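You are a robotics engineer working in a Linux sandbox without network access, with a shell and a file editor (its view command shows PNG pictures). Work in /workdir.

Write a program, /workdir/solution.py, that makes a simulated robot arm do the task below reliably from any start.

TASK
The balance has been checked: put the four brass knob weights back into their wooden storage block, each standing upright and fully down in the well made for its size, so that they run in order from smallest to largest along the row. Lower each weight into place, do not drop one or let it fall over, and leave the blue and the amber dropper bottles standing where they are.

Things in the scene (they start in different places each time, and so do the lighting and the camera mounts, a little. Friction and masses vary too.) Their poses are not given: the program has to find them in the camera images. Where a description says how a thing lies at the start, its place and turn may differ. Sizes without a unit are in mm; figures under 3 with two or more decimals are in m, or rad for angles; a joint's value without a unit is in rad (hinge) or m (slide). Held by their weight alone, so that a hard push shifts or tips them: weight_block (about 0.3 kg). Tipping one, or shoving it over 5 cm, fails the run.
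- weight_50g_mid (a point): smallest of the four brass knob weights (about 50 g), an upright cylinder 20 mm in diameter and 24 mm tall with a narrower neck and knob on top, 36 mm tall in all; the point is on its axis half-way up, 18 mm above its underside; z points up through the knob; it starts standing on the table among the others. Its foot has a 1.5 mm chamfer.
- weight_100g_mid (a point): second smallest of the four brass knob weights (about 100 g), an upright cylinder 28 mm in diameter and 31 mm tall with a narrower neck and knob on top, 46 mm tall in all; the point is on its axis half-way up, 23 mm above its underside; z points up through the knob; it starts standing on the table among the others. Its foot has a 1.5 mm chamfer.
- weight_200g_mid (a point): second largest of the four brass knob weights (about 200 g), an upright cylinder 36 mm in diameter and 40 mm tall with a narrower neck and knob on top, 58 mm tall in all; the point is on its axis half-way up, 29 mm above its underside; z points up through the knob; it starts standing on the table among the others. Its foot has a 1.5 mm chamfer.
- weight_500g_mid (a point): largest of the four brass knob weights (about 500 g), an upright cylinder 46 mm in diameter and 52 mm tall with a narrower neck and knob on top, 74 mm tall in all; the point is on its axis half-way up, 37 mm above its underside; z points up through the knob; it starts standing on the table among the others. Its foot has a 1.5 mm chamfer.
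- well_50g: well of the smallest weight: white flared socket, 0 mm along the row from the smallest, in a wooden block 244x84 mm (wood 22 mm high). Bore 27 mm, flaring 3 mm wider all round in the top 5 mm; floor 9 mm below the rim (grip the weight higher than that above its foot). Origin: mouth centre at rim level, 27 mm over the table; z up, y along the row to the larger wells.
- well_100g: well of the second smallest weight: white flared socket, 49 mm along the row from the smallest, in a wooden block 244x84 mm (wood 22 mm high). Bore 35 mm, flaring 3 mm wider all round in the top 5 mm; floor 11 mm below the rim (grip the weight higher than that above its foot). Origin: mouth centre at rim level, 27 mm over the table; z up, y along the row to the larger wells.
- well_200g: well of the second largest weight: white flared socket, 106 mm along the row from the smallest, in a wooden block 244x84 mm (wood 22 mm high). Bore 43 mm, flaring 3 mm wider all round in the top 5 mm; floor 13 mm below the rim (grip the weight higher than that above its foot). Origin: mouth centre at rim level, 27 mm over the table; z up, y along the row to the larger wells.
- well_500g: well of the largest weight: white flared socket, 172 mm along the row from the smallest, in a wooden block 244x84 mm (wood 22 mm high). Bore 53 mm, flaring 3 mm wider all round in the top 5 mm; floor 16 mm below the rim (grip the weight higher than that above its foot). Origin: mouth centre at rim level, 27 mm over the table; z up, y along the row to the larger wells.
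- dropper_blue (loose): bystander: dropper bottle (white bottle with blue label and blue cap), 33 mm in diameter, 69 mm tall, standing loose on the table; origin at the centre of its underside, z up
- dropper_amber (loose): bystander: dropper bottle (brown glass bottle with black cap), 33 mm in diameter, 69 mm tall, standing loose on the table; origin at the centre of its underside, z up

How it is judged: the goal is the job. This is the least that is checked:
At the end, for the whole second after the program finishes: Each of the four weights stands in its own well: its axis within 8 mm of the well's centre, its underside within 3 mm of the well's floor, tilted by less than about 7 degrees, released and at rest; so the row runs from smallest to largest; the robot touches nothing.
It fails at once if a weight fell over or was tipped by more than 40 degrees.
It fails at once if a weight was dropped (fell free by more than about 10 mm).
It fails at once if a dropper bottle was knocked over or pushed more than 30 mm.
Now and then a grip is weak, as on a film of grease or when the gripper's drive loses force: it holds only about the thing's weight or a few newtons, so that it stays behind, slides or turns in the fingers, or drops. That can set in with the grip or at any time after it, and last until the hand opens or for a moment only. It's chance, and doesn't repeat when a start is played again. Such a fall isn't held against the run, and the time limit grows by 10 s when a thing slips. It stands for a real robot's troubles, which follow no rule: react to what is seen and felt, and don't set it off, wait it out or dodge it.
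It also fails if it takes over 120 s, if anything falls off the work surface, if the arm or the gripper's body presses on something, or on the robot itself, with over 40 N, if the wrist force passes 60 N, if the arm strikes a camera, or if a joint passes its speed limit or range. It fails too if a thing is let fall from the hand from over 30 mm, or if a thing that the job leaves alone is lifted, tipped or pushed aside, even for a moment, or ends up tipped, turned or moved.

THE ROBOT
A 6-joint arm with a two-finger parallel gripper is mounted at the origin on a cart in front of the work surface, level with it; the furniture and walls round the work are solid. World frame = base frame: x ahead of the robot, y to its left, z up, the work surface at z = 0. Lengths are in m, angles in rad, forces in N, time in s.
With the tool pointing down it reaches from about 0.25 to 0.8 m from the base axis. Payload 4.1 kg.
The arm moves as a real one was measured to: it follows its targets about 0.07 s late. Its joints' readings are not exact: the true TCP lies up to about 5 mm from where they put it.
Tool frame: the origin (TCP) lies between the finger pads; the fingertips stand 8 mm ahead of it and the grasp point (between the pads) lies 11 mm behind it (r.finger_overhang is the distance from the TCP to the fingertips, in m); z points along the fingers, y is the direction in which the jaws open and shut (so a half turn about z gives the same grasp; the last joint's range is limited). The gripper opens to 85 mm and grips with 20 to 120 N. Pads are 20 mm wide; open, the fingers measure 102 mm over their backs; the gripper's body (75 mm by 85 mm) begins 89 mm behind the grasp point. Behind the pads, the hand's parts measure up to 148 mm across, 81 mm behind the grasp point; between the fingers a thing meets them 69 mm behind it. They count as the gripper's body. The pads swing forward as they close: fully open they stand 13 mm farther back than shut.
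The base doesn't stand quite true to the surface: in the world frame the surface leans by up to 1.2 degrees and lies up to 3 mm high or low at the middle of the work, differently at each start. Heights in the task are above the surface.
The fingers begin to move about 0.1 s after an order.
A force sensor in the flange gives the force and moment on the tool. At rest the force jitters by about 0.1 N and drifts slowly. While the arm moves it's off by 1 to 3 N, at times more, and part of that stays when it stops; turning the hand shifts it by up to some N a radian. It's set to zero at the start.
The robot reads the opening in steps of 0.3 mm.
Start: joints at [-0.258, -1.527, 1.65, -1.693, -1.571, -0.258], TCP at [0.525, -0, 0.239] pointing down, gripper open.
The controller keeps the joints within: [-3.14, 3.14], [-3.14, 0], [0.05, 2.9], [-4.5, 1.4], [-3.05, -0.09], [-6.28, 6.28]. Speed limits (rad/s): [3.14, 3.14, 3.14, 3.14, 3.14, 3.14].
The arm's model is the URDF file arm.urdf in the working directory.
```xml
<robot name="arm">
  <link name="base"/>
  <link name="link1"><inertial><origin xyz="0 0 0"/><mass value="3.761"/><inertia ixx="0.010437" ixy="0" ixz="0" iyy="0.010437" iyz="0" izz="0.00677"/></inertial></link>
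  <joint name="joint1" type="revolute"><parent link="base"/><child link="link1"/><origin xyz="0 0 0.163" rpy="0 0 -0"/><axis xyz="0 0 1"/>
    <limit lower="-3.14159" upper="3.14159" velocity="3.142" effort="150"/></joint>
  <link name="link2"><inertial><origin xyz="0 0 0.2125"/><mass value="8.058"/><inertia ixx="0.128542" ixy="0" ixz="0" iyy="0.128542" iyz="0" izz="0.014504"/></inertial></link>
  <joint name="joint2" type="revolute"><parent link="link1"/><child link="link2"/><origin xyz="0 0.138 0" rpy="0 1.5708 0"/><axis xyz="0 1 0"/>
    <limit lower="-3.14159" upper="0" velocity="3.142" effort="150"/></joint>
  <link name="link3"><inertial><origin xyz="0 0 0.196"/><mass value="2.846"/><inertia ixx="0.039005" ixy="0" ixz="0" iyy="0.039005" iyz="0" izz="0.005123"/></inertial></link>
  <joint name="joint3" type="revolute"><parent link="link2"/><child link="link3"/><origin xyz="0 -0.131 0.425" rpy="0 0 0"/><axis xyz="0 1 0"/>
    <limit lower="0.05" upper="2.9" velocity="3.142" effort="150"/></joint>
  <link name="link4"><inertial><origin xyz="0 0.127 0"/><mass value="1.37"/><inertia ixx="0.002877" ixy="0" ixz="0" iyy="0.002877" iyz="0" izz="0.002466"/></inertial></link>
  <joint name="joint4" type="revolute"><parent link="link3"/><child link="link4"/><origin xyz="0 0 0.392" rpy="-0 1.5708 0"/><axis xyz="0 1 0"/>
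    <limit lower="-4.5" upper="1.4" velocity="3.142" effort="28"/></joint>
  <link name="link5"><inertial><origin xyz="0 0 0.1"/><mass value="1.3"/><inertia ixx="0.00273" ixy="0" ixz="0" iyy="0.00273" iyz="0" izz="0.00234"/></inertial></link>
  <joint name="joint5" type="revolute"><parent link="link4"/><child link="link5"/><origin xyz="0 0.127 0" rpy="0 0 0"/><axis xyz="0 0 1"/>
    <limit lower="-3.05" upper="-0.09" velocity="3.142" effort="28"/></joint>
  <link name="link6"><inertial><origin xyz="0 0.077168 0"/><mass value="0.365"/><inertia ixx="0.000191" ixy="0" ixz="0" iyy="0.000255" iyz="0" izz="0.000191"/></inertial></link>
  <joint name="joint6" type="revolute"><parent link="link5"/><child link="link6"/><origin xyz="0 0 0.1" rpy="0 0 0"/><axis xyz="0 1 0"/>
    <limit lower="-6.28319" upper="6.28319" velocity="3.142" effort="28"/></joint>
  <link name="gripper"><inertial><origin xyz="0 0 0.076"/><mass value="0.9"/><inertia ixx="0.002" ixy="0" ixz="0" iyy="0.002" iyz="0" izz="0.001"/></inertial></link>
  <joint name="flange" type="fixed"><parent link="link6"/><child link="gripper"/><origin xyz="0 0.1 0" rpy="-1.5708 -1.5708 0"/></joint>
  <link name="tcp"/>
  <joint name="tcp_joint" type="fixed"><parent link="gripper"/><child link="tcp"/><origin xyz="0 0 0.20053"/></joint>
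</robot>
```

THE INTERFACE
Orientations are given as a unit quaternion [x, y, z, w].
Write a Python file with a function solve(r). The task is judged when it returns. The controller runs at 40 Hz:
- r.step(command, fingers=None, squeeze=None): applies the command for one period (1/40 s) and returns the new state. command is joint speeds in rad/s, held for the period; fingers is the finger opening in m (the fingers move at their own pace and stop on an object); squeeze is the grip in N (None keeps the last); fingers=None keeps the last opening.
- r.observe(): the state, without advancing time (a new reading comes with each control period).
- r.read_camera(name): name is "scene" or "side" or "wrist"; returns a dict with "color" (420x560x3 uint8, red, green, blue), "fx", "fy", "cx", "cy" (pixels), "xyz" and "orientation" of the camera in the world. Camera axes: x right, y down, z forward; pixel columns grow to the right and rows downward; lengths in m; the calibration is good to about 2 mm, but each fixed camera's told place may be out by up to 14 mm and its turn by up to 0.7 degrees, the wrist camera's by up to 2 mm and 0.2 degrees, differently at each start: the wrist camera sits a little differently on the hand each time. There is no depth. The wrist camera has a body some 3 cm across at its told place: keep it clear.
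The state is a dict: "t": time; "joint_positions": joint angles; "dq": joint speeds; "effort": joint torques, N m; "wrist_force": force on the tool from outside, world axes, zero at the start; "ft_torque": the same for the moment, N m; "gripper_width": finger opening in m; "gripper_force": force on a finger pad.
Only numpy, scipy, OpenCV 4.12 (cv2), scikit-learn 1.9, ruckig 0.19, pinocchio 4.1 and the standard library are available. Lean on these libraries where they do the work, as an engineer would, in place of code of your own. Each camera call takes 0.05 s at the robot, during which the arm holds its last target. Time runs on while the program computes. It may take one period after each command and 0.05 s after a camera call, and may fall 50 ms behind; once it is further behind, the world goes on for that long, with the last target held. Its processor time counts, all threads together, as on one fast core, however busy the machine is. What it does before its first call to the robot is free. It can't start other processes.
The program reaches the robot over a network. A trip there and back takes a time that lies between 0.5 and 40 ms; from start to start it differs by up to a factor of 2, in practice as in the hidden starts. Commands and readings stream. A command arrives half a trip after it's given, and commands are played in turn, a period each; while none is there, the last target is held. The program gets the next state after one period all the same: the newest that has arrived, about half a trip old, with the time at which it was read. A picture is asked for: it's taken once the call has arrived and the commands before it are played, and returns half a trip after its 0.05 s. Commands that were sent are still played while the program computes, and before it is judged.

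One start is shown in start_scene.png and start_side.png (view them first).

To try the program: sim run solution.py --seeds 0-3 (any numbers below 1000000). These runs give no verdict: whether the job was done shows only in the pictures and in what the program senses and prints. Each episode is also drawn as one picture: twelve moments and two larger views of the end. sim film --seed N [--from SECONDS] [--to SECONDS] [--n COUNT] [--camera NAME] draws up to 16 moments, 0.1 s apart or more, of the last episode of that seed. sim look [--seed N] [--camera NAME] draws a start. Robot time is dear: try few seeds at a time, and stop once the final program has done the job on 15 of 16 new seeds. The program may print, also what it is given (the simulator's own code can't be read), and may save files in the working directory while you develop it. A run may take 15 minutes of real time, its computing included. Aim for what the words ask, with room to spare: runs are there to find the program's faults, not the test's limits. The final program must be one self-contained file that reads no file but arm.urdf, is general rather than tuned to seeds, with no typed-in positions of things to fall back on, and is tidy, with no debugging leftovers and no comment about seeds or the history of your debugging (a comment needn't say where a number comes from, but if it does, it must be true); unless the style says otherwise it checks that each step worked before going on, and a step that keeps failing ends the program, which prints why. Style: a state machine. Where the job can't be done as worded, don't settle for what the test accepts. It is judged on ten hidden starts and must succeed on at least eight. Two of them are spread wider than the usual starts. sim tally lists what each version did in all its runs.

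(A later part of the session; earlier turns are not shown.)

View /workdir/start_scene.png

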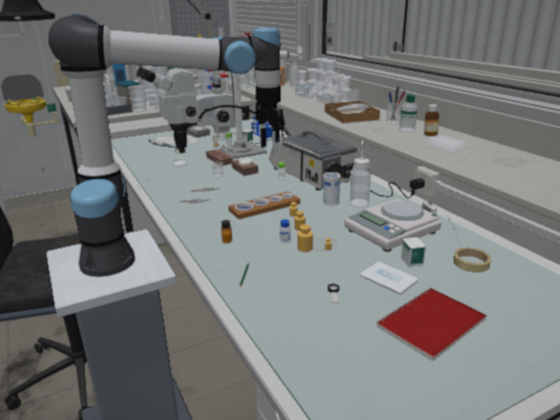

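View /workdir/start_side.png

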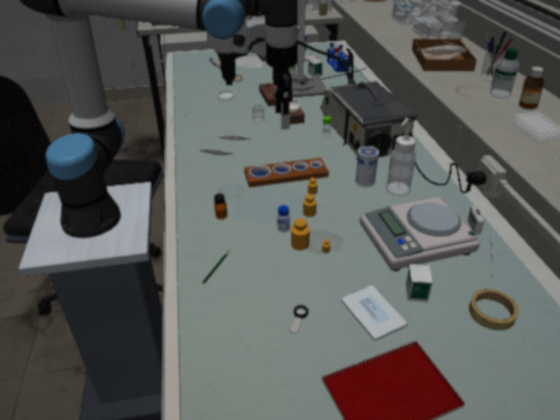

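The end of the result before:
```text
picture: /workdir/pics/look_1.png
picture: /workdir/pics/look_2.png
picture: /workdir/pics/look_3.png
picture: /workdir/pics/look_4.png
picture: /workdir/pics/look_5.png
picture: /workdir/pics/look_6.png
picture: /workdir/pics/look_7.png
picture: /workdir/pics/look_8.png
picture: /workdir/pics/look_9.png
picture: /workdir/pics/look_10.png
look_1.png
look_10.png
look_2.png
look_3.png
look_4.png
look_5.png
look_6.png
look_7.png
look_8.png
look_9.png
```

```bash
cd /workdir; python3 -c "
import cv2,numpy as np
im=[cv2.imread(f'pics/look_{i}.png') for i in range(1,10)]
print([i.shape for i in im])
im=[cv2.resize(i,(560,420)) for i in im]
cv2.imwrite('pics/m.png',np.vstack([np.hstack(im[i:i+3]) for i in (0,3,6)]))"
```

View /workdir/pics/m.png

```text
[(420, 560, 3), (420, 560, 3), (420, 560, 3), (420, 560, 3), (420, 560, 3), (420, 560, 3), (420, 560, 3), (420, 560, 3), (420, 560, 3)]
```

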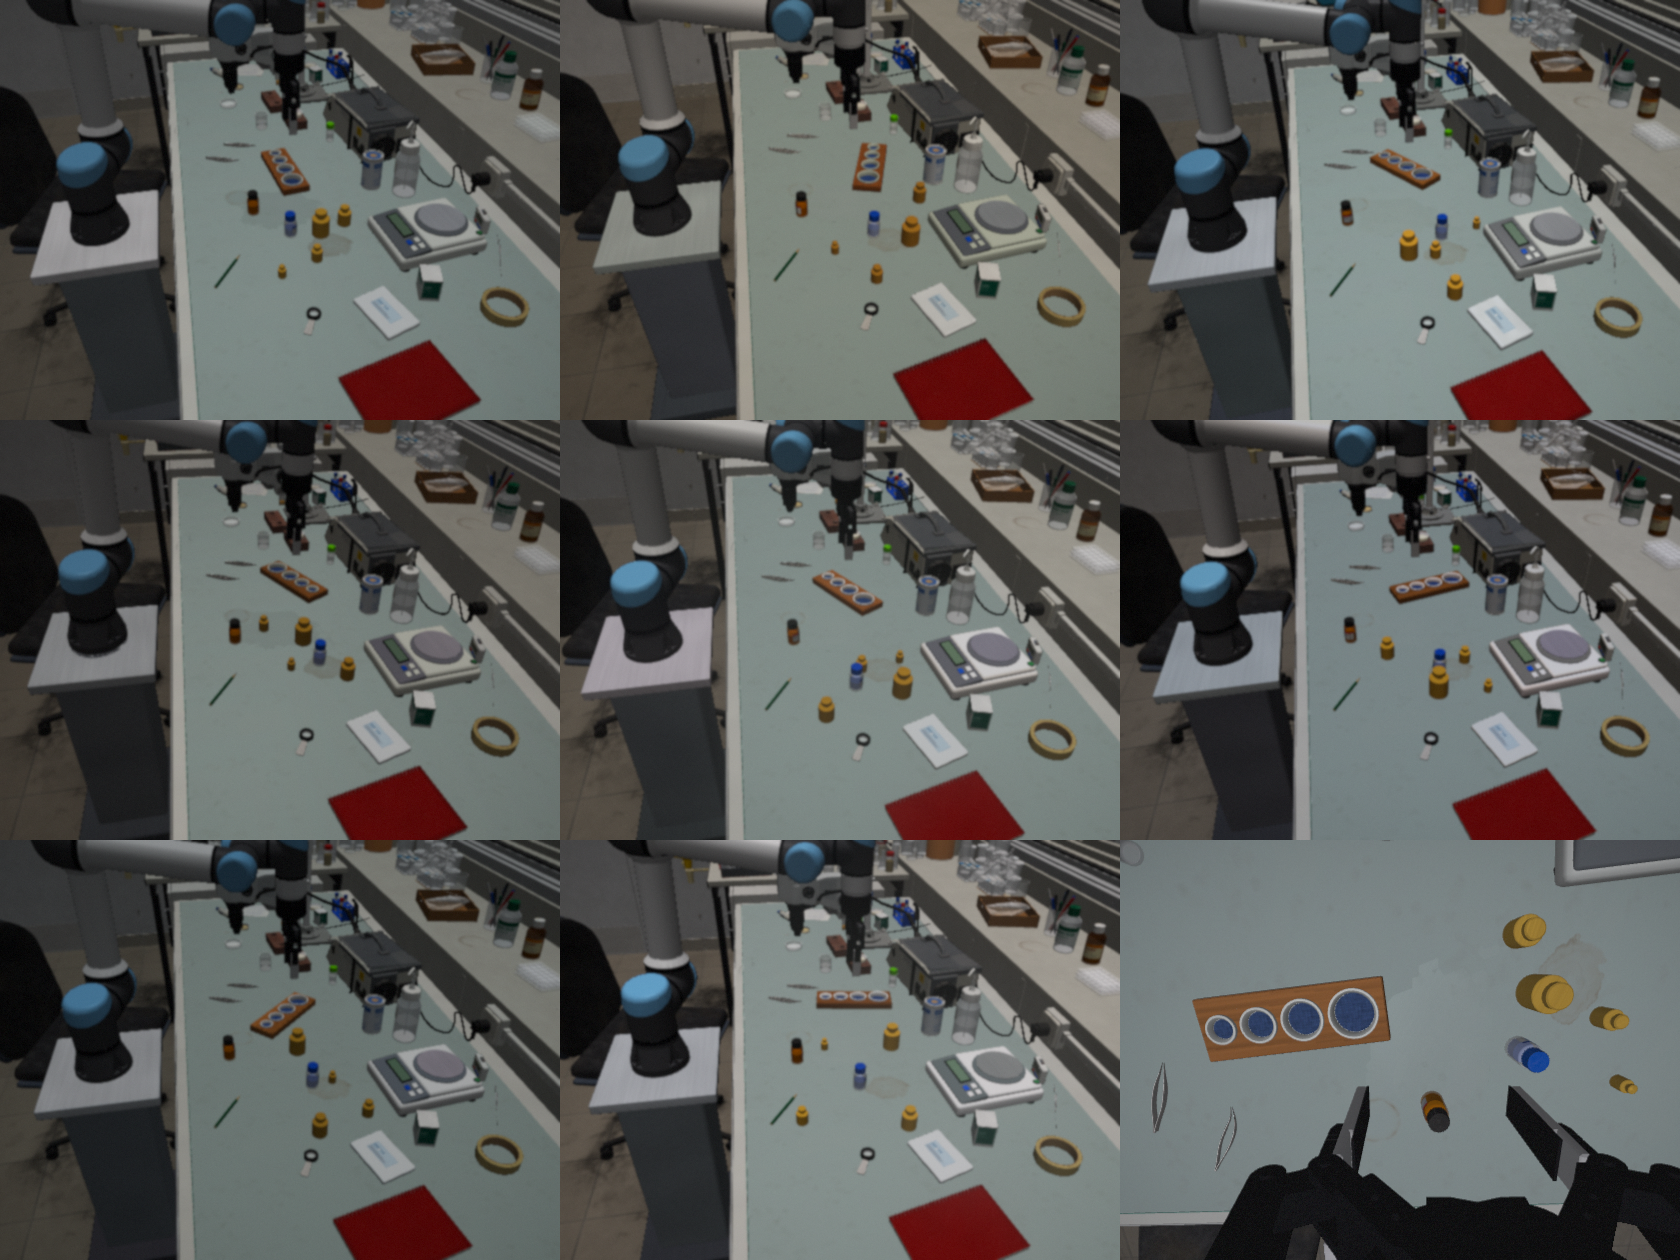

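```bash
cd /workdir; mkdir -p data; cat > probe.py <<'E'
import numpy as np, pinocchio as pin, pickle, time, os
from scipy.spatial.transform import Rotation as Rot
M=pin.buildModelFromUrdf('arm.urdf');D=M.createData();F=M.getFrameId('tcp')
def fk(q):
    pin.framesForwardKinematics(M,D,q);return D.oMf[F].translation.copy(),D.oMf[F].rotation.copy()
def ik(p,R,q):
    q=q.copy()
    for _ in range(30):
        a,B=fk(q);e=np.r_[p-a,pin.log3(R@B.T)]
        if np.abs(e).max()<1e-6:break
        q+=np.linalg.solve(pin.computeFrameJacobian(M,D,q,F,pin.LOCAL_WORLD_ALIGNED),e)
    return q
def solve(r):
    s=r.observe();print(s);q=np.array(s['joint_positions']);p0,R0=fk(q);print(p0,R0,r.finger_overhang)
    out=[]
    def snap(names=('wrist',)):
        for n in names:
            c=r.read_camera(n);s=r.observe();p,R=fk(np.array(s['joint_positions']))
            out.append(dict(c,name=n,p=p,R=R,s=s))
            print(n,s['t'],p.round(4),(R.T@(np.array(c['xyz'])-p)).round(5),Rot.from_matrix(R.T@Rot.from_quat(c['orientation']).as_matrix()).as_euler('xyz',degrees=True).round(3),c['fx'],c['fy'],c['cx'],c['cy'],(q-s['joint_positions']).round(5),np.round(s['wrist_force'],2))
    def go(p,yaw,T=1.5):
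        nonlocal q
        q1=ik(np.array(p),Rot.from_euler('z',yaw).as_matrix()@R0,q);qa=q.copy();n=int(T*40)
        for i in range(1,n+1):
            u=i/n;qn=qa+(q1-qa)*(10*u**3-15*u**4+6*u**5);r.step((qn-q)*40);q=qn
        for i in range(12):r.step(np.zeros(6))
    snap(('wrist','side','scene'))
    for p,y in [([.52,0,.33],0),([.52,-.17,.28],0),([.42,-.17,.2],0),([.52,-.17,.14],0),([.52,-.17,.14],1.2),([.52,-.17,.14],0),([.52,-.17,.14],-1.2),([.52,.1,.2],0),([.52,.1,.12],0),([.52,.1,.12],1.2)]:
        go(p,y);snap()
    for w in (.05,.02,0):
        for i in range(24):
            s=r.step(np.zeros(6),fingers=w);print(round(s['gripper_width'],4),end=' ')
        snap()
    pickle.dump(out,open(f'data/probe_{len(os.listdir("data"))}.pkl','wb'))
E
sim run probe.py --seeds 0-1; ls data
```

```text
seed 0: ran (21.92 s)
  peaks (forces smoothed over 0.04 s; joint_speed as a share of its limit): {'wrist_N': 0.9, 'joint_speed': 0.47}
  printed:
    {'t': 0.0, 'joint_positions': array([-0.258108, -1.527096,  1.649604, -1.6932  , -1.5708  , -0.258108]), 'dq': array([ 4.98060725e-04, -4.03573215e-05, -1.63332873e-04, -9.88679000e-04,
            2.75151809e-04,  5.85001498e-05]), 'effort': array([-2.99865591e-01, -2.45924672e+01, -2.29552148e+01, -2.53290258e+00,
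           -2.50779708e-02,  9.47338683e-03]), 'wrist_force': array([0., 0., 0.]), 'ft_torque': array([-3.74850963e-05, -5.27427280e-04,  3.19046247e-04]), 'gripper_force': 0.0, 'gripper_width': 0.08553999999999999}
    [ 5.24985743e-01 -5.49257563e-06  2.39148484e-01] [[ 9.99999994e-01  3.67245139e-06 -1.08911569e-04]
     [ 3.67476905e-06 -1.00000000e+00  2.12800395e-05]
     [-1.08911490e-04 -2.12804396e-05 -9.99999994e-01]] 0.008
    wrist 0.05 [ 0.525  -0.      0.2392] [ 0.07766 -0.02279 -0.18058] [-1.5030e+01 -3.4000e-02  8.9975e+01] 304.7429811444426 304.7429811444426 280.6387860441784 210.70705391819286 [ 0.e+00  0.e+00  1.e-05  0.e+00  0.e+00 -1.e-05] [-0.02 -0.02  0.01]
    side 0.1 [ 0.525  -0.      0.2391] [-0.24041  1.132   -0.55082] [55.855 -1.637 11.905] 490.93912202448786 490.93912202448786 285.2774548341346 201.00842777361638 [ 0.e+00  0.e+00  0.e+00  0.e+00  0.e+00 -1.e-05] [-0.01 -0.12  0.05]
    scene 0.1583 [ 0.525  -0.      0.2391] [-0.61405  1.26841 -0.4149 ] [66.074 -2.299 26.788] 473.64730455178426 473.64730455178426 277.7606048753324 211.29215022570693 [ 0.e+00  0.e+00  0.e+00  0.e+00  0.e+00 -1.e-05] [-0.12  0.07 -0.16]
    wrist 2.0083 [0.52 0.   0.33] [ 0.07766 -0.02278 -0.18058] [-1.5030e+01 -3.4000e-02  8.9976e+01] 304.7429811444426 304.7429811444426 280.6387860441784 210.70705391819286 [-1.e-05  1.e-05  0.e+00  0.e+00 -0.e+00 -0.e+00] [ 0.3   0.41 -0.61]
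    wrist 3.8583 [ 0.52 -0.17  0.28] [ 0.07766 -0.02278 -0.18058] [-1.5031e+01 -3.5000e-02  8.9976e+01] 304.7429811444426 304.7429811444426 280.6387860441784 210.70705391819286 [-1.e-05  0.e+00  1.e-05  0.e+00  0.e+00 -1.e-05] [-0.56  0.61 -0.05]
    wrist 5.7083 [ 0.42 -0.17  0.2 ] [ 0.07766 -0.02279 -0.18059] [-1.5030e+01 -3.4000e-02  8.9975e+01] 304.7429811444426 304.7429811444426 280.6387860441784 210.70705391819286 [-1.e-05  1.e-05 -0.e+00 -0.e+00  0.e+00 -1.e-05] [ 0.08  0.2  -0.07]
    wrist 7.5583 [ 0.52 -0.17  0.14] [ 0.07766 -0.02279 -0.18058] [-1.5030e+01 -3.4000e-02  8.9975e+01] 304.7429811444426 304.7429811444426 280.6387860441784 210.70705391819286 [-0.e+00  0.e+00  1.e-05 -0.e+00  0.e+00 -1.e-05] [ 0.06  0.18 -0.16]
    wrist 9.4083 [ 0.52 -0.17  0.14] [ 0.07766 -0.02279 -0.18058] [-1.5031e+01 -3.4000e-02  8.9975e+01] 304.7429811444426 304.7429811444426 280.6387860441784 210.70705391819286 [-1.e-05  0.e+00  1.e-05  0.e+00 -0.e+00 -1.e-05] [-6.55 -2.68  0.06]
    wrist 11.2667 [ 0.52 -0.17  0.14] [ 0.07766 -0.02279 -0.18059] [-1.5029e+01 -3.4000e-02  8.9975e+01] 304.7429811444426 304.7429811444426 280.6387860441784 210.70705391819286 [-0.e+00  0.e+00 -1.e-05 -0.e+00  0.e+00 -0.e+00] [-0.37  0.35 -0.23]
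    wrist 13.1167 [ 0.52 -0.17  0.14] [ 0.07766 -0.02279 -0.18058] [-1.5030e+01 -3.5000e-02  8.9976e+01] 304.7429811444426 304.7429811444426 280.6387860441784 210.70705391819286 [-1.e-05  1.e-05 -0.e+00 -0.e+00  0.e+00  0.e+00] [ 4.54 -4.18 -0.05]
    wrist 14.9667 [0.52 0.1  0.2 ] [ 0.07766 -0.02279 -0.18059] [-1.5029e+01 -3.4000e-02  8.9976e+01] 304.7429811444426 304.7429811444426 280.6387860441784 210.70705391819286 [-1.e-05 -1.e-05 -0.e+00 -1.e-05 -0.e+00 -0.e+00] [-0.   -0.11 -0.44]
    wrist 16.8167 [0.52 0.1  0.12] [ 0.07766 -0.02279 -0.18058] [-1.5030e+01 -3.5000e-02  8.9975e+01] 304.7429811444426 304.7429811444426 280.6387860441784 210.70705391819286 [-0.e+00  1.e-05  0.e+00  0.e+00  1.e-05 -1.e-05] [ 0.15  0.35 -0.26]
    wrist 18.6667 [0.52 0.1  0.12] [ 0.07766 -0.02279 -0.18059] [-1.5030e+01 -3.3000e-02  8.9975e+01] 304.7429811444426 304.7429811444426 280.6387860441784 210.70705391819286 [-1.e-05 -1.e-05 -0.e+00  0.e+00  0.e+00 -1.e-05] [-6.03 -2.93  0.09]
    0.0855 0.0855 0.0855 0.0855 0.0829 0.0796 0.0757 0.0721 0.0681 0.0645 0.0609 0.0569 0.0533 0.0507 0.05 0.05 0.05 0.05 0.05 0.05 0.05 0.05 0.05 0.05 wrist 19.3167 [0.52 0.1  0.12] [ 0.07766 -0.02279 -0.18058] [-1.5030e+01 -3.4000e-02  8.9975e+01] 304.7429811444426 304.7429811444426 280.6387860441784 210.70705391819286 [-1.e-05  0.e+00  1.e-05  0.e+00  0.e+00 -1.e-05] [-5.75 -2.91 -0.02]
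    0.05 0.05 0.05 0.05 0.0477 0.0441 0.0405 0.0365 0.0329 0.029 0.0253 0.0217 0.0204 0.0201 0.0201 0.0201 0.0201 0.0201 0.0201 0.0201 0.0201 0.0201 0.0201 0.0201 wrist 19.975 [0.52 0.1  0.12] [ 0.07766 -0.02279 -0.18058] [-1.5030e+01 -3.4000e-02  8.9975e+01] 304.7429811444426 304.7429811444426 280.6387860441784 210.70705391819286 [-1.e-05  0.e+00  1.e-05  0.e+00  0.e+00 -1.e-05] [-5.76 -3.04  0.05]
    0.0201 0.0201 0.0201 0.0201 0.0174 0.0141 0.0102 0.0066 0.003 0.0003 0.0 0.0 0.0 0.0 0.0 0.0 0.0 0.0 0.0 0.0 0.0 0.0 0.0 0.0 wrist 20.625 [0.52 0.1  0.12] [ 0.07766 -0.02279 -0.18058] [-1.5031e+01 -3.4000e-02  8.9975e+01] 304.7429811444426 304.7429811444426 280.6387860441784 210.70705391819286 [-1.e-05 -1.e-05  1.e-05  0.e+00 -1.e-05 -1.e-05] [-5.77 -2.65  0.06]
seed 1: ran (21.92 s)
  peaks (forces smoothed over 0.04 s; joint_speed as a share of its limit): {'wrist_N': 0.9, 'joint_speed': 0.47}
  printed:
    {'t': 0.0, 'joint_positions': array([-0.258096, -1.527096,  1.649604, -1.6932  , -1.5708  , -0.258096]), 'dq': array([-6.37098390e-05,  2.31494239e-04, -6.86479171e-04, -8.29287819e-05,
            7.23531073e-04,  3.51698070e-04]), 'effort': array([-1.01228033e-01, -2.41106150e+01, -2.29951690e+01, -2.55053066e+00,
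            2.76423552e-02,  2.17774710e-02]), 'wrist_force': array([0., 0., 0.]), 'ft_torque': array([0.00611318, 0.00407522, 0.00230351]), 'gripper_force': 0.0, 'gripper_width': 0.08553999999999999}
    [5.24985743e-01 8.07253294e-07 2.39148484e-01] [[ 9.99999994e-01  3.67245146e-06 -1.08911868e-04]
     [ 3.67476898e-06 -1.00000000e+00  2.12787326e-05]
     [-1.08911790e-04 -2.12791327e-05 -9.99999994e-01]] 0.008
    wrist 0.05 [0.525  0.     0.2391] [ 0.07766 -0.02279 -0.18059] [-1.5030e+01 -3.4000e-02  8.9976e+01] 304.7429811444426 304.7429811444426 280.6387860441784 210.70705391819286 [0.e+00 0.e+00 0.e+00 0.e+00 0.e+00 1.e-05] [-0.02  0.01  0.13]
    side 0.1 [0.525  0.     0.2391] [-0.20922  1.11808 -0.5883 ] [52.926 -1.604 11.018] 490.93912202448786 490.93912202448786 285.2774548341346 201.00842777361638 [0. 0. 0. 0. 0. 0.] [ 0.19 -0.03  0.03]
    scene 0.15 [ 0.525  -0.      0.2391] [-0.58364  1.2396  -0.43093] [64.987 -0.988 26.487] 473.64730455178426 473.64730455178426 277.7606048753324 211.29215022570693 [1.e-05 0.e+00 0.e+00 0.e+00 0.e+00 0.e+00] [ 0.08 -0.02  0.02]
    wrist 2.0 [0.52 0.   0.33] [ 0.07766 -0.02279 -0.18058] [-1.5030e+01 -3.4000e-02  8.9975e+01] 304.7429811444426 304.7429811444426 280.6387860441784 210.70705391819286 [-0.e+00  1.e-05  0.e+00  0.e+00 -0.e+00 -0.e+00] [ 0.28  0.17 -0.27]
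    wrist 3.8583 [ 0.52 -0.17  0.28] [ 0.07766 -0.02278 -0.18058] [-1.5031e+01 -3.5000e-02  8.9976e+01] 304.7429811444426 304.7429811444426 280.6387860441784 210.70705391819286 [-0.e+00  0.e+00  1.e-05  0.e+00  0.e+00 -0.e+00] [ 0.69  1.01 -0.38]
    wrist 5.7083 [ 0.42 -0.17  0.2 ] [ 0.07766 -0.02279 -0.18058] [-1.5030e+01 -3.4000e-02  8.9975e+01] 304.7429811444426 304.7429811444426 280.6387860441784 210.70705391819286 [ 1.e-05  1.e-05 -0.e+00  1.e-05  0.e+00  1.e-05] [0.22 0.2  0.35]
    wrist 7.5583 [ 0.52 -0.17  0.14] [ 0.07766 -0.02279 -0.18058] [-1.5030e+01 -3.4000e-02  8.9975e+01] 304.7429811444426 304.7429811444426 280.6387860441784 210.70705391819286 [-0.e+00  0.e+00  1.e-05 -0.e+00  0.e+00 -0.e+00] [-0.32 -0.05  0.14]
    wrist 9.4083 [ 0.52 -0.17  0.14] [ 0.07766 -0.02279 -0.18058] [-1.5030e+01 -3.5000e-02  8.9975e+01] 304.7429811444426 304.7429811444426 280.6387860441784 210.70705391819286 [ 0.e+00  1.e-05  1.e-05  0.e+00 -0.e+00  0.e+00] [1.56 4.06 0.33]
    wrist 11.2583 [ 0.52 -0.17  0.14] [ 0.07766 -0.02278 -0.18059] [-1.5030e+01 -3.3000e-02  8.9976e+01] 304.7429811444426 304.7429811444426 280.6387860441784 210.70705391819286 [-0.e+00  0.e+00 -1.e-05 -0.e+00 -1.e-05  1.e-05] [0.4  0.44 0.03]
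    wrist 13.1083 [ 0.52 -0.17  0.14] [ 0.07766 -0.02279 -0.18058] [-1.5031e+01 -3.4000e-02  8.9975e+01] 304.7429811444426 304.7429811444426 280.6387860441784 210.70705391819286 [ 0.e+00 -0.e+00  1.e-05  1.e-05  0.e+00  0.e+00] [-4.53  0.19  0.29]
    wrist 14.9583 [0.52 0.1  0.2 ] [ 0.07766 -0.02279 -0.18059] [-1.5029e+01 -3.4000e-02  8.9975e+01] 304.7429811444426 304.7429811444426 280.6387860441784 210.70705391819286 [-0.e+00  1.e-05 -0.e+00 -1.e-05 -0.e+00 -0.e+00] [ 0.38  0.35 -0.16]
    wrist 16.8083 [0.52 0.1  0.12] [ 0.07766 -0.02279 -0.18058] [-1.5030e+01 -3.4000e-02  8.9975e+01] 304.7429811444426 304.7429811444426 280.6387860441784 210.70705391819286 [ 1.e-05  1.e-05  0.e+00  0.e+00 -0.e+00 -0.e+00] [-0.01  0.28  0.38]
    wrist 18.6667 [0.52 0.1  0.12] [ 0.07766 -0.02279 -0.18058] [-1.5031e+01 -3.4000e-02  8.9975e+01] 304.7429811444426 304.7429811444426 280.6387860441784 210.70705391819286 [ 0.e+00  0.e+00  1.e-05 -1.e-05 -1.e-05  0.e+00] [1.42 3.85 0.16]
    0.0855 0.0855 0.0855 0.0855 0.0829 0.0796 0.0757 0.0721 0.0681 0.0645 0.0609 0.0569 0.0533 0.0507 0.05 0.05 0.05 0.05 0.05 0.05 0.05 0.05 0.05 0.05 wrist 19.3167 [0.52 0.1  0.12] [ 0.07766 -0.02279 -0.18059] [-1.5030e+01 -3.4000e-02  8.9975e+01] 304.7429811444426 304.7429811444426 280.6387860441784 210.70705391819286 [ 0.  0. -0.  0.  0.  0.] [1.62 3.86 0.33]
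    0.05 0.05 0.05 0.05 0.0477 0.0441 0.0405 0.0365 0.0329 0.029 0.0253 0.0217 0.0204 0.0201 0.0201 0.0201 0.0201 0.0201 0.0201 0.0201 0.0201 0.0201 0.0201 0.0201 wrist 19.9667 [0.52 0.1  0.12] [ 0.07766 -0.02279 -0.18058] [-1.5031e+01 -3.4000e-02  8.9975e+01] 304.7429811444426 304.7429811444426 280.6387860441784 210.70705391819286 [ 0.e+00  0.e+00  1.e-05 -1.e-05 -1.e-05  0.e+00] [1.49 4.02 0.32]
    0.0201 0.0201 0.0201 0.0201 0.0174 0.0141 0.0102 0.0066 0.003 0.0003 0.0 0.0 0.0 0.0 0.0 0.0 0.0 0.0 0.0 0.0 0.0 0.0 0.0 0.0 wrist 20.6167 [0.52 0.1  0.12] [ 0.07766 -0.02279 -0.18059] [-1.5030e+01 -3.4000e-02  8.9975e+01] 304.7429811444426 304.7429811444426 280.6387860441784 210.70705391819286 [ 0.e+00 -1.e-05  1.e-05  0.e+00  0.e+00  0.e+00] [1.25 3.68 0.33]
seed 0 drawn, picture: /workdir/pics/film_2_0.png
seed 1 drawn, picture: /workdir/pics/film_2_1.png
2 run
probe_0.pkl
probe_1.pkl
```

```bash
cd /workdir; python3 -c "
import cv2,numpy as np,pickle
for k in (0,1):
  o=[x['color'][...,::-1] for x in pickle.load(open(f'data/probe_{k}.pkl','rb')) if x['name']=='wrist']
  o=o[1:6]+o[7:]
  cv2.imwrite(f'pics/m{k}.png',np.vstack([np.hstack(o[i:i+3]) for i in (0,3,6,9)]))
  if k==0: cv2.imwrite('pics/z.png',np.vstack([cv2.resize(o[i][20:280],None,fx=3,fy=3,interpolation=cv2.INTER_CUBIC) for i in (3,7)]))
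"
```

View /workdir/pics/m0.png

View /workdir/pics/z.png

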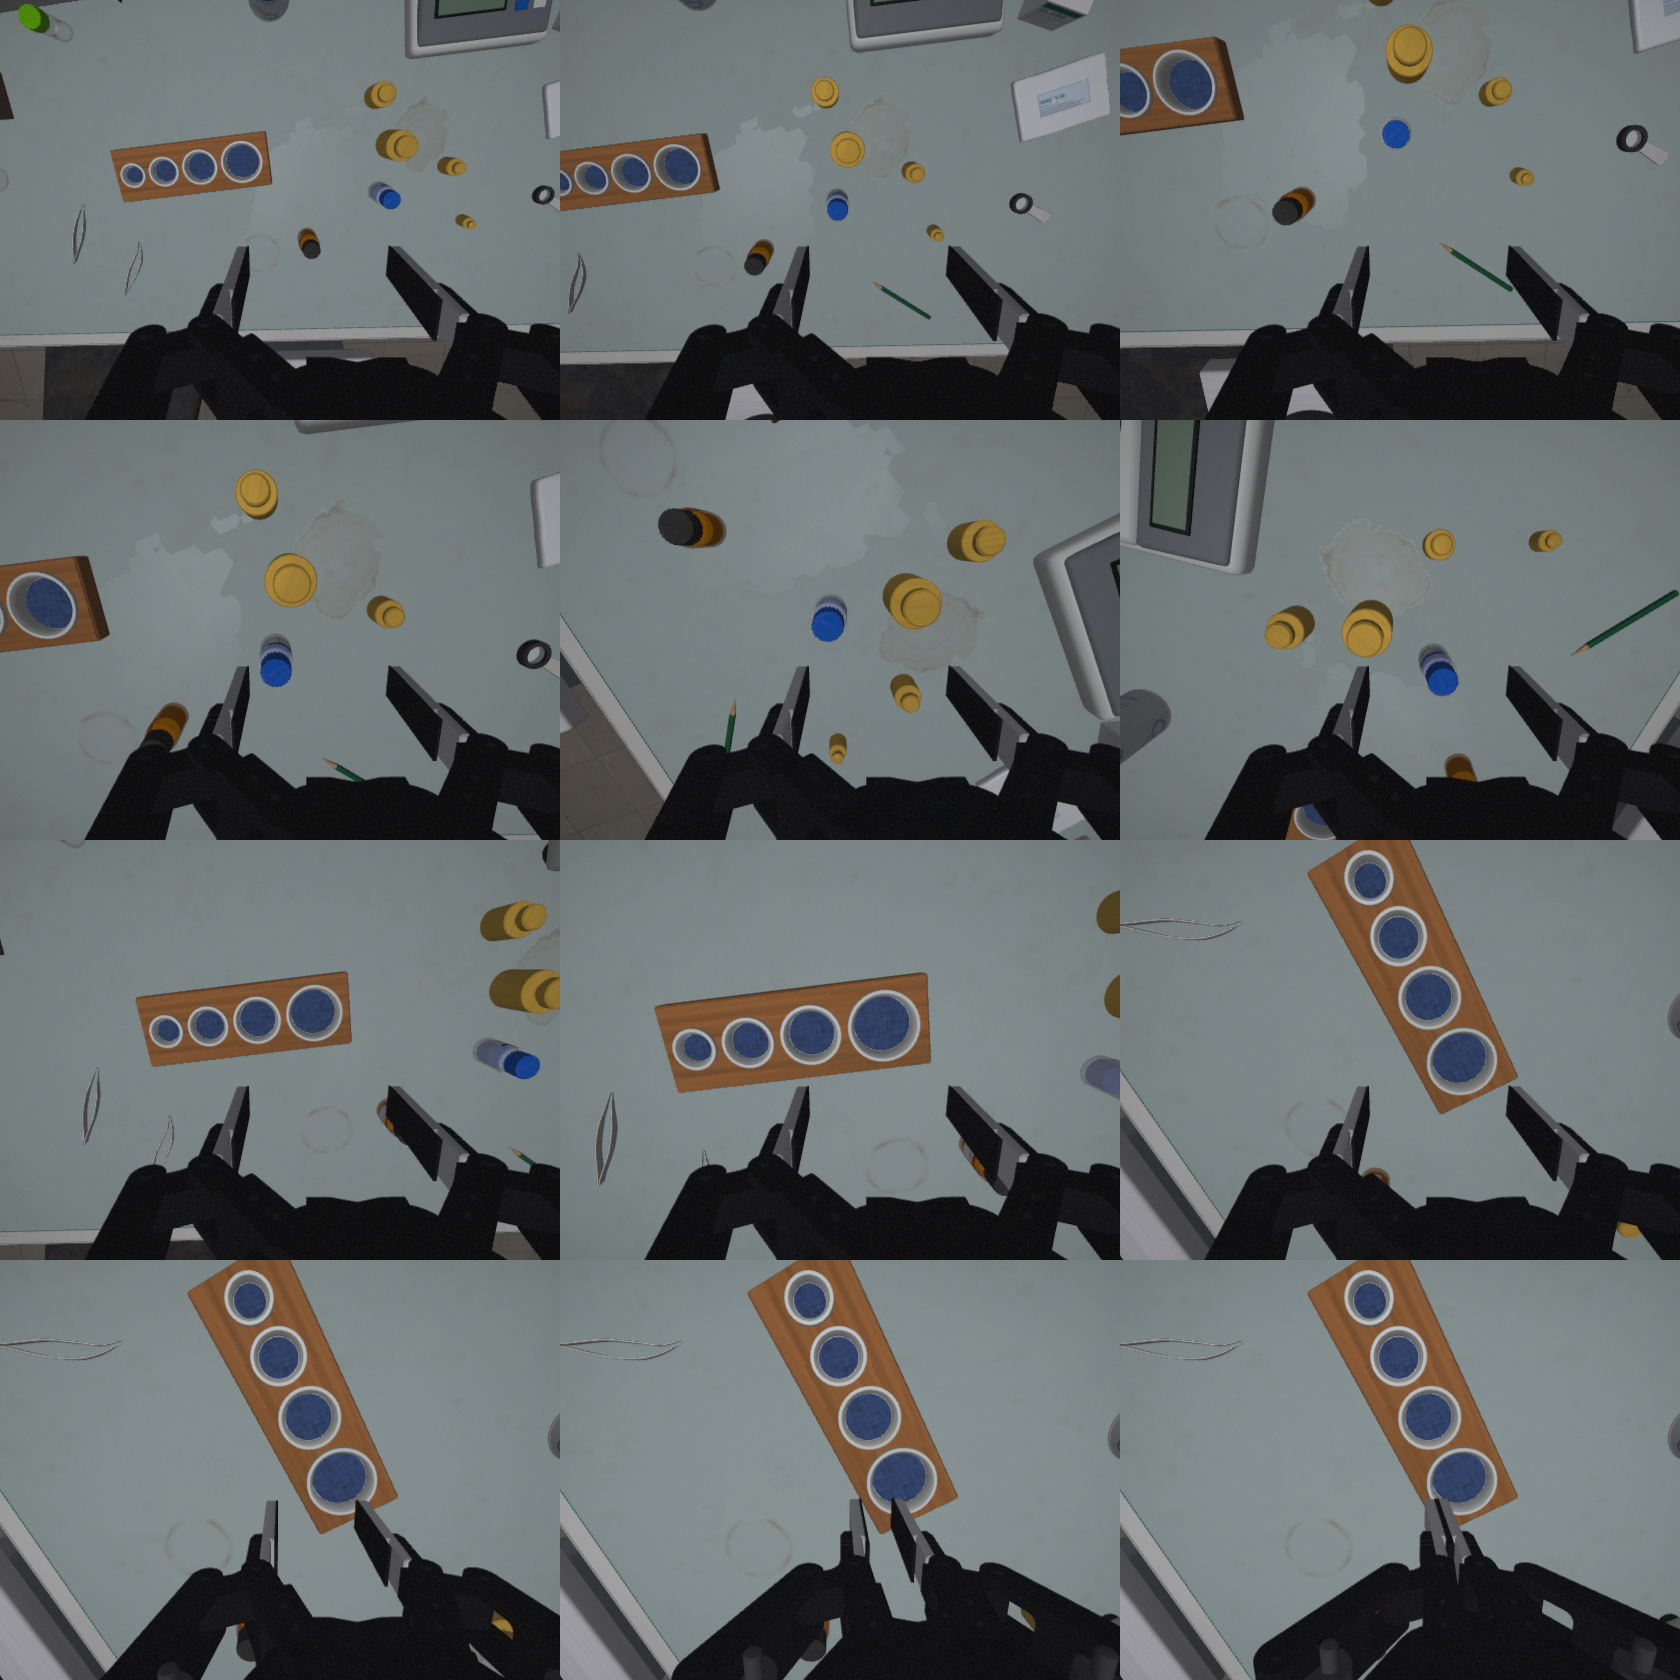

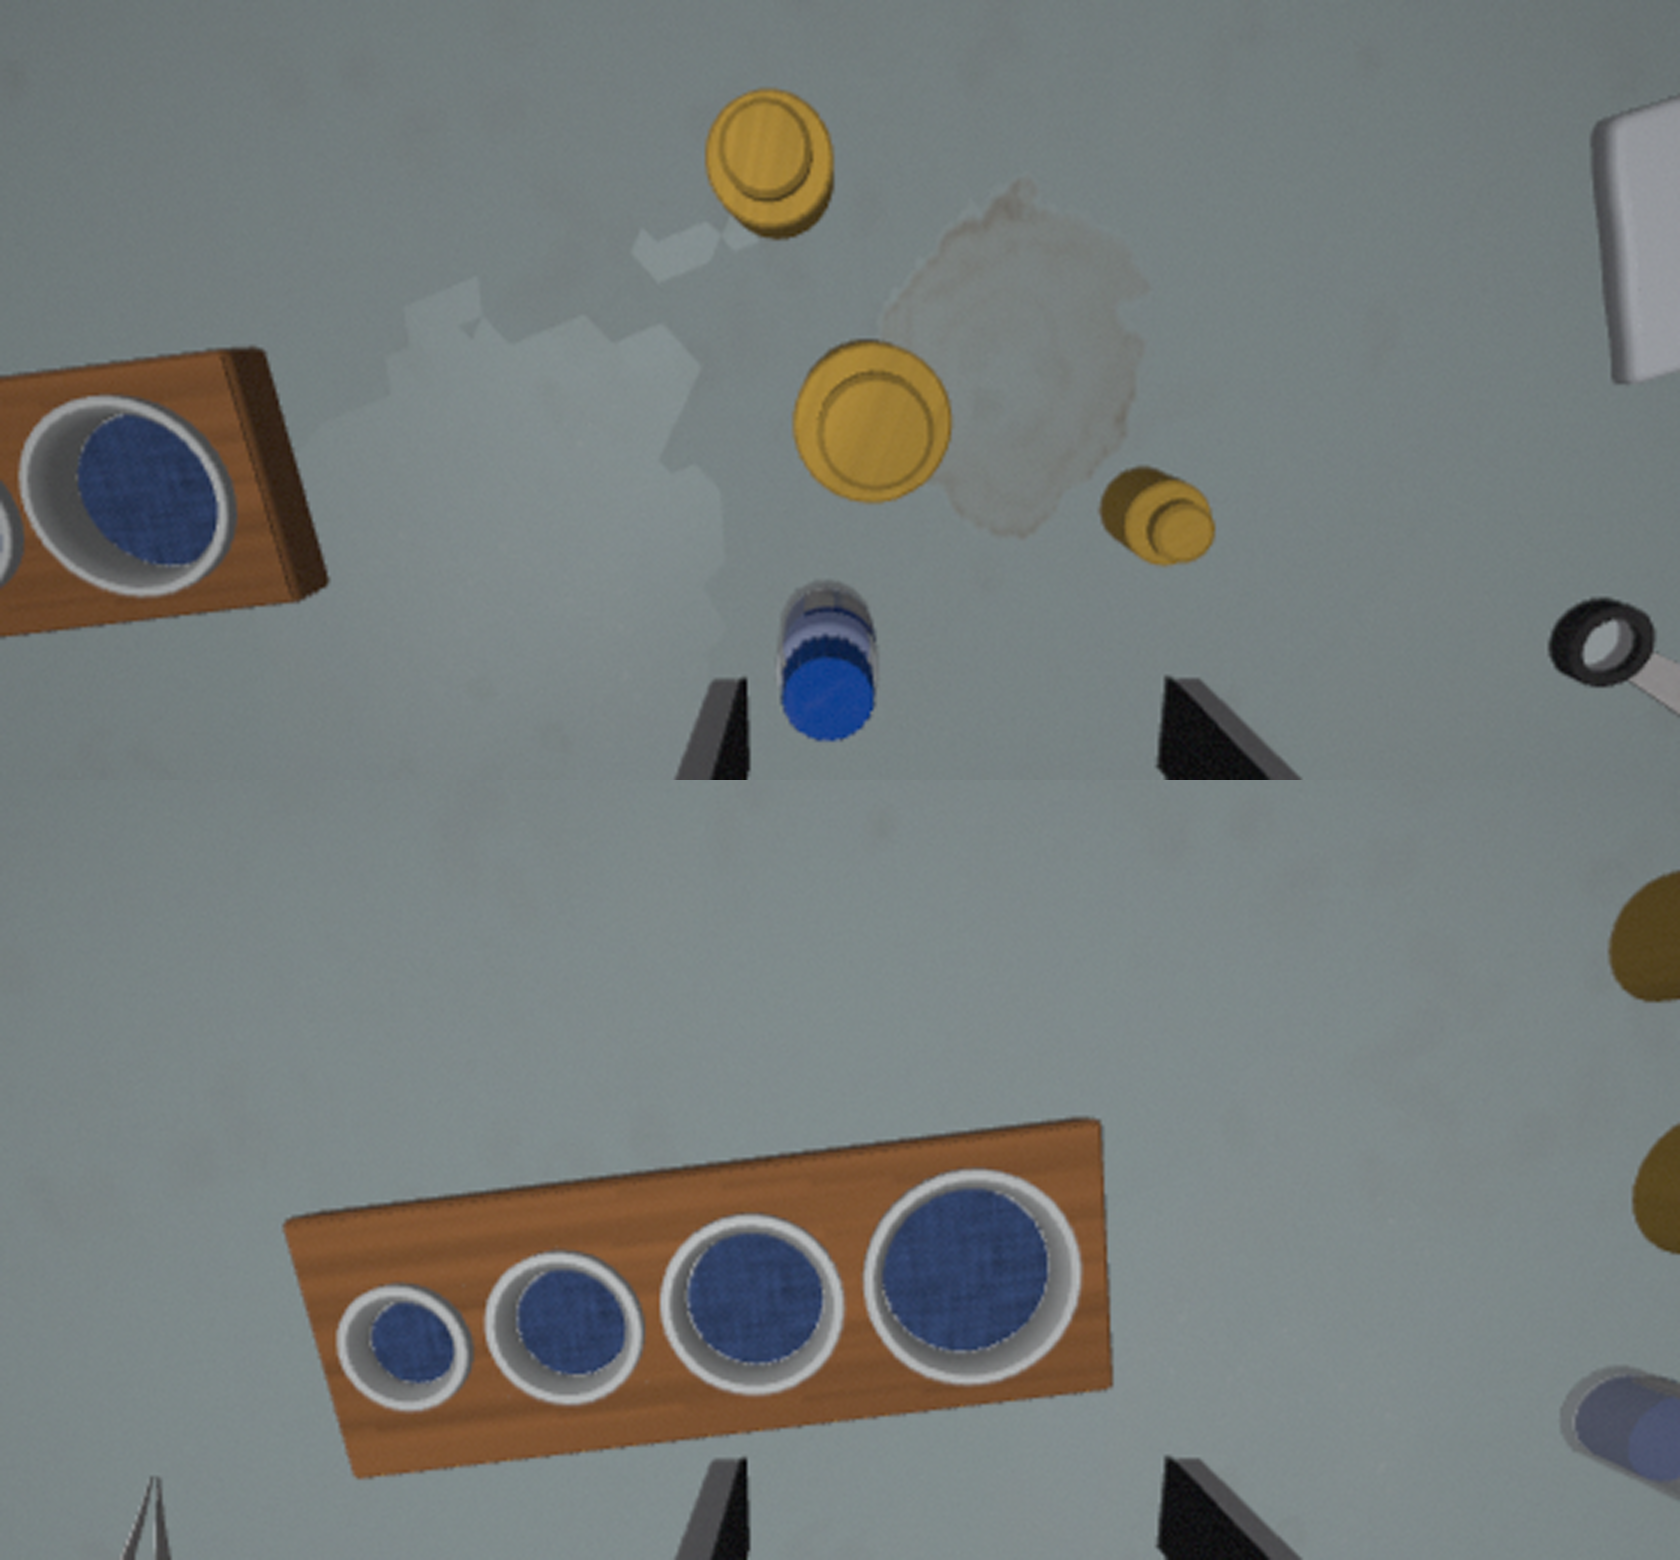

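```bash
cd /workdir; cat > t1.py <<'E'
import cv2,numpy as np,pickle
from scipy.spatial.transform import Rotation as Rot
from scipy.optimize import least_squares
np.set_printoptions(precision=2,suppress=True,linewidth=160)
A=np.linspace(0,2*np.pi,48,endpoint=False);U=np.c_[np.cos(A),np.sin(A)];DIR=U[::2]
def proj(c,P):
    X=(P-c['xyz'])@Rot.from_quat(c['orientation']).as_matrix();return X[:,:2]/X[:,2:]*c['fx']+[c['cx'],c['cy']]
def back(c,uv,z):
    d=Rot.from_quat(c['orientation']).apply([(uv[0]-c['cx'])/c['fx'],(uv[1]-c['cy'])/c['fy'],1]);return c['xyz']+d*(z-c['xyz'][2])/d[2]
def sup(c,p,rings):
    P=np.vstack([np.c_[U*r,np.full(48,z)] for r,z in rings])+p;return (proj(c,P)@DIR.T).max(0)
W=[(.02,.024,.036),(.028,.031,.046),(.036,.04,.058),(.046,.052,.074)]
for k in (0,1):
    o=[x for x in pickle.load(open(f'data/probe_{k}.pkl','rb')) if x['name']=='wrist'][:11]
    obs=[];ho=[]
    for c in o:
        hsv=cv2.cvtColor(c['color'],cv2.COLOR_RGB2HSV)
        if c is o[0]:
            m=(hsv[...,1]>110)&(hsv[...,2]>40);print(np.bincount(hsv[...,0][m])[:35],np.bincount(hsv[...,0][m])[100:125])
            if k==0:
              for n,(u,v) in dict(cap=(417,221),felt=(232,172),wood=(100,212),brass=(437,155),amb=(315,264),blk=(318,280),tab=(300,60)).items():print(n,c['color'][v,u],hsv[v,u])
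        m=cv2.inRange(hsv,(17,100,35),(32,255,255));m=cv2.morphologyEx(m,cv2.MORPH_OPEN,np.ones((3,3),np.uint8))
        for ct in cv2.findContours(m,cv2.RETR_EXTERNAL,cv2.CHAIN_APPROX_NONE)[0]:
            ct=ct[:,0]
            if cv2.contourArea(ct)>80 and ct.min()>1 and ct[:,0].max()<558 and ct[:,1].max()<260: obs.append((c,(ct@DIR.T).max(0)+.3,back(c,ct.mean(0),.03)))
        m=cv2.inRange(hsv,(6,80,25),(16,255,255))
        cs,h=cv2.findContours(m,cv2.RETR_CCOMP,cv2.CHAIN_APPROX_NONE)
        for ct,hh in zip(cs,h[0]):
            ct=ct[:,0]
            if hh[3]>=0 and cv2.contourArea(ct)>200 and cv2.contourArea(ct)>.93*cv2.contourArea(cv2.convexHull(ct)): ho.append((c,(ct@DIR.T).max(0)-.6,back(c,ct.mean(0),.025)))
    def grp(obs):
        G=[]
        for x in obs:
            for g in G:
                if np.linalg.norm(g[0][2]-x[2])<.025:g.append(x);break
            else:G.append([x])
        return G
    for g in grp(obs):
        best=min(((least_squares(lambda v:np.concatenate([sup(c,v[:3],[(d/2-.0015,0),(d/2,.0015),(d/2,h-.0005),(v[3]*d/2,H-.001)])-s for c,s,_ in g]),np.r_[g[0][2][:2],0,.65],x_scale=[1,1,1,50]),d,h,H) for d,h,H in W),key=lambda t:t[0].cost)
        f,d,h,H=best;print('W',d,len(g),f.x*1000,np.std(f.fun))
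        for c,s,_ in g:
            ff=least_squares(lambda v:sup(c,np.r_[v,f.x[2]],[(d/2-.0015,0),(d/2,.0015),(d/2,h-.0005),(f.x[3]*d/2,H-.001)])-s,f.x[:2]);print('   ',(ff.x-f.x[:2])*1000,round(ff.fun.mean(),2),round(ff.fun.std(),2))
    for g in grp(ho):
        f=least_squares(lambda v:np.concatenate([sup(c,v[:3],[(v[3],.022),(v[3],.027)])-s for c,s,_ in g]),np.r_[g[0][2][:2],0,.03]);print('H',len(g),f.x*1000,np.std(f.fun))
E
python3 t1.py
```

```text
[   0    4    1    0    1    0    2    0    0    1    2   15  333 4430 1514   31   66  148   37   50  961 2758   99    0    0    0    0    0    0    0    0
    0    0    0    0] [   0    0    0    0    0    0    0    0   45  398 1222 1139  214   13    2]
cap [ 35  70 147] [111 194 147]
felt [48 64 99] [111 131  99]
wood [124  83  49] [ 14 154 124]
brass [146 117  48] [ 21 171 146]
amb [112  68  10] [ 17 232 112]
blk [47 48 49] [105  10  49]
tab [122 133 134] [ 93  23 134]
W 0.02 5 [ 442.99 -292.27   -0.89  553.44] 0.824947734816528
    [1.75 0.22] 0.29 0.23
    [2.36 0.7 ] 0.37 0.23
    [-0.87 -0.72] 0.32 0.25
    [-0.98 -1.03] 0.16 0.33
    [-0.64  0.7 ] 0.1 0.38
W 0.028 7 [ 537.57 -251.38    1.04  633.66] 0.8862018068579567
    [2.18 0.83] 0.3 0.22
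    [2.41 1.19] 0.45 0.27
    [-0.22 -0.39] 0.45 0.2
    [-0.36 -0.22] 0.27 0.33
    [-1.   -0.76] 0.21 0.24
    [-1.14 -0.79] 0.28 0.3
    [0.26 0.9 ] 0.24 0.24
W 0.046 8 [ 571.53 -155.19    3.78  582.85] 0.9313472429537694
    [1.8  0.53] -0.07 0.5
    [2.38 1.36] 0.13 0.39
    [-0.01 -0.07] 0.18 0.21
    [-0.49  0.42] 0.4 0.29
    [-0.68 -0.25] 0.31 0.29
    [-0.06 -1.61] 0.36 0.28
    [-0.7  -0.26] 0.3 0.3
    [0.2  1.33] 0.57 0.33
W 0.036 8 [ 645.03 -125.88    0.93  691.81] 1.191526117314498
    [1.42 0.27] 0.27 0.26
    [1.91 0.57] 0.26 0.32
    [-0.55 -0.  ] 0.19 0.17
    [-1.14 -0.04] 0.2 0.23
    [-0.16 -1.96] 0.48 0.31
    [-1.13 -0.04] 0.19 0.23
    [0.03 2.09] 0.47 0.37
    [2.2  0.81] 0.44 0.22
W 0.02 2 [ 410.06  -23.73   -2.94 -397.64] 3.9896025655761096
    [-0.27  2.61] 0.41 2.98
    [-0.04 -1.31] 1.38 4.39
H 5 [528.18 253.36  12.25  19.32] 0.5396145431815298
H 6 [533.23 206.11   7.8   23.63] 0.908236892552331
H 6 [540.08 149.57   6.84  27.68] 0.8595891751452048
H 9 [546.59  83.82   4.62  32.78] 1.2792150509676912
[   0    0    0    0    0    0    0    0    0    0   10  854 4754 1464   84  124  139  932 1515   13    0    0    0    0    0    0    0    0    0    0    0
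    0    0    0    0] [  0   0   0   0   0   0   0   0   0   6 168 884 170   1]
W 0.02 7 [ 632.59 -218.32   21.24 2277.91] 1.902277755712142
    [ 2.45 -0.62] -0.36 1.77
    [2.95 2.01] -0.25 0.9
    [0.04 0.65] 0.22 0.21
    [-0.88  1.23] 0.45 0.43
    [-0.63 -3.25] -0.79 1.69
    [-0.97  1.22] 0.44 0.36
    [ 0.58 -0.67] 0.17 0.42
W 0.02 3 [ 709.26  -51.29   -0.04 1783.36] 0.7662018091384222
    [ 0.67 -0.32] 0.03 0.58
    [0.55 0.48] 0.09 0.26
    [-1.28  0.1 ] 0.2 0.56
W 0.02 6 [ 520.58 -333.84   22.64   25.7 ] 1.6371538062541036
    [2.25 1.12] 0.13 1.13
    [0.14 0.16] -0.7 0.84
    [-1.48 -0.2 ] -0.5 1.26
    [-0.83 -0.27] -0.13 1.4
    [-1.01 -0.43] -0.02 1.53
    [1.62 0.07] -1.33 1.36
W 0.02 2 [ 436.87 -224.95   -0.5   -26.09] 1.4157612612321935
    [ 0.5  -1.17] 1.31 0.68
    [-0.5   0.84] 2.68 1.25
H 8 [583.73  58.66  -2.99  32.74] 1.0808173192111408
H 6 [605.07 121.17  -1.29  27.65] 0.9544691107390062
H 6 [622.53 175.67  -1.6   23.56] 1.044254177430494
H 5 [637.46 222.15  -0.08  19.35] 0.9299642756696218
```

```bash
cd /workdir; cat > t2.py <<'E'
exec(open('t1.py').read().split('W=[')[0])
W=[(.02,.024,.036),(.028,.031,.046),(.036,.04,.058),(.046,.052,.074)]
def bal(im):
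    t=np.median(im[20:240:4,60:500:4].reshape(-1,3),0);return np.clip(im*(np.array([122,133,134])/t),0,255).astype(np.uint8),t
def grp(obs):
    G=[]
    for x in obs:
        for g in G:
            if np.linalg.norm(g[0][2]-x[2])<.025:g.append(x);break
        else:G.append([x])
    return G
def sup2(c,p,rings,K):
    P=np.vstack([np.c_[U*r,np.full(48,z)] for r,z in rings])+p
    X=(P-c['xyz']-c['R']@K[:3])@Rot.from_quat(c['orientation']).as_matrix()@Rot.from_rotvec(K[3:6]).as_matrix();x=X[:,:2]/X[:,2:]
    r2=(x**2).sum(1,keepdims=True);x=x*(1+K[6]+K[7]*r2)
    return ((x*c['fx']+[c['cx'],c['cy']])@DIR.T).max(0)
for k in (0,1):
    o=[x for x in pickle.load(open(f'data/probe_{k}.pkl','rb')) if x['name']=='wrist'][:11]
    obs=[];ho=[]
    for c in o:
        im,t=bal(c['color']);hsv=cv2.cvtColor(im,cv2.COLOR_RGB2HSV)
        if c is o[0]:m=(hsv[...,1]>110)&(hsv[...,2]>40);print(t,np.bincount(hsv[...,0][m])[:35])
        m=cv2.inRange(hsv,(19,100,35),(32,255,255));m=cv2.morphologyEx(m,cv2.MORPH_OPEN,np.ones((3,3),np.uint8))
        for ct in cv2.findContours(m,cv2.RETR_EXTERNAL,cv2.CHAIN_APPROX_NONE)[0]:
            ct=ct[:,0]
            if cv2.contourArea(ct)>80 and ct.min()>1 and ct[:,0].max()<558 and ct[:,1].max()<260: obs.append((c,(ct@DIR.T).max(0)+.3,back(c,ct.mean(0),.03)))
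        m=cv2.inRange(hsv,(6,80,25),(16,255,255))
        cs,h=cv2.findContours(m,cv2.RETR_CCOMP,cv2.CHAIN_APPROX_NONE)
        for ct,hh in zip(cs,h[0]):
            ct=ct[:,0]
            if hh[3]>=0 and cv2.contourArea(ct)>200 and cv2.contourArea(ct)>.93*cv2.contourArea(cv2.convexHull(ct)): ho.append((c,(ct@DIR.T).max(0)-.6,back(c,ct.mean(0),.025)))
    GW=grp(obs);GH=grp(ho)
    rg=lambda w,kn:[(w[0]/2-.0015,0),(w[0]/2,.0015),(w[0]/2,w[1]-.0005),(kn*w[0]/2,w[2]-.001)]
    ids=[min(W,key=lambda w:least_squares(lambda v:np.concatenate([sup(c,np.r_[v,0],rg(w,.65))-s for c,s,_ in g]),g[0][2][:2]).cost) for g in GW]
    for use in (0,1):
        def res(v):
            K=v[:8];e=[K[:3]/.003,K[3:6]/.006,K[6:]*(1 if use else 1e5)];V=v[9:].reshape(-1,4)
            for g,w,x in zip(GW,ids,V):e+=[sup2(c,x[:3],rg(w,x[3]),K)-s-v[8] for c,s,_ in g]
            for g,x in zip(GH,V[len(GW):]):e+=[sup2(c,x[:3],[(x[3],.022),(x[3],.027)],K)-s for c,s,_ in g]
            return np.concatenate(e)
        f=least_squares(res,np.r_[np.zeros(9),np.ravel([[*g[0][2][:2],0,.65] for g in GW]+[[*g[0][2][:2],0,.03] for g in GH])],x_scale='jac',max_nfev=20)
        print(use,f.fun.std(),f.x[:9]*1000,[w[0] for w in ids]);print(f.x[9:].reshape(-1,4)*1000)
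E
python3 t2.py
```

```text
[122. 131. 132.] [   0    4    1    0    1    0    2    0    0    1    2    7   75 2363 3755  119   60  146   45   12  286 3063  496   10    0    0    0    0    0    0    0
    0    0    0    0]
0 0.35229814466012427 [  4.62  -0.04   0.    -6.8   -0.39  11.63  -0.    -0.   255.08] [0.02, 0.028, 0.046, 0.036]
[[ 442.06 -293.02   -1.52  619.03]
 [ 537.77 -252.87   -0.51  652.33]
 [ 573.15 -155.95    1.59  649.6 ]
 [ 646.66 -127.22    1.04  660.77]
 [ 530.73  257.19    4.87   19.83]
 [ 535.96  208.11    3.34   24.  ]
 [ 542.39  150.53    3.13   28.06]
 [ 549.73   84.05    3.39   32.95]]
1 0.32941870517834954 [  4.14   0.11   0.    -7.66  -0.39  11.93  -5.74  -4.23 302.62] [0.02, 0.028, 0.046, 0.036]
[[ 442.45 -292.55    2.77  608.07]
 [ 537.72 -252.64    2.97  645.21]
 [ 572.96 -156.08    4.1   650.69]
 [ 646.38 -127.44    3.68  662.75]
 [ 530.86  256.48    8.3    19.74]
 [ 536.11  207.53    7.13   23.88]
 [ 542.39  150.31    6.23   27.97]
 [ 549.68   83.98    5.87   32.96]]
[141. 147. 142.] [   0    0    0    0    0    0    0    0    0    0    4  381 2908 3339  290  106   77   86  866 1468   31    0    0    0    0    0    0    0    0    0    0
    0    0    0    0]
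0 3.597359000765433 [   3.84   -0.88    0.06   -4.92    2.48   12.66   -0.     -0.   -793.  ] [0.02, 0.02, 0.02, 0.046]
[[ 638.12 -228.78   30.57   25.86]
 [ 760.33  -12.73 -145.78   23.73]
 [ 516.79 -347.26   -6.27 -208.9 ]
 [ 648.52 -218.9   -44.07  650.  ]
 [ 586.88   57.43   -3.62   32.89]
 [ 607.82  120.66   -5.7    28.2 ]
 [ 626.23  175.83   -7.14   24.1 ]
 [ 641.96  223.18   -7.09   19.89]]
1 3.583863099505036 [   3.68   -0.45    0.01   -7.69    1.66   11.29    2.73  -16.77 -823.6 ] [0.02, 0.02, 0.02, 0.046]
[[ 637.28 -228.13   33.63   85.68]
 [ 758.5   -12.69 -142.07  157.69]
 [ 516.62 -346.56   -4.46  -95.69]
 [ 648.   -217.89  -43.46 -293.36]
 [ 586.04   57.62   -1.4    33.  ]
 [ 606.65  120.49   -2.76   28.03]
 [ 624.85  175.12   -2.68   23.94]
 [ 640.65  222.28   -3.23   19.85]]
```

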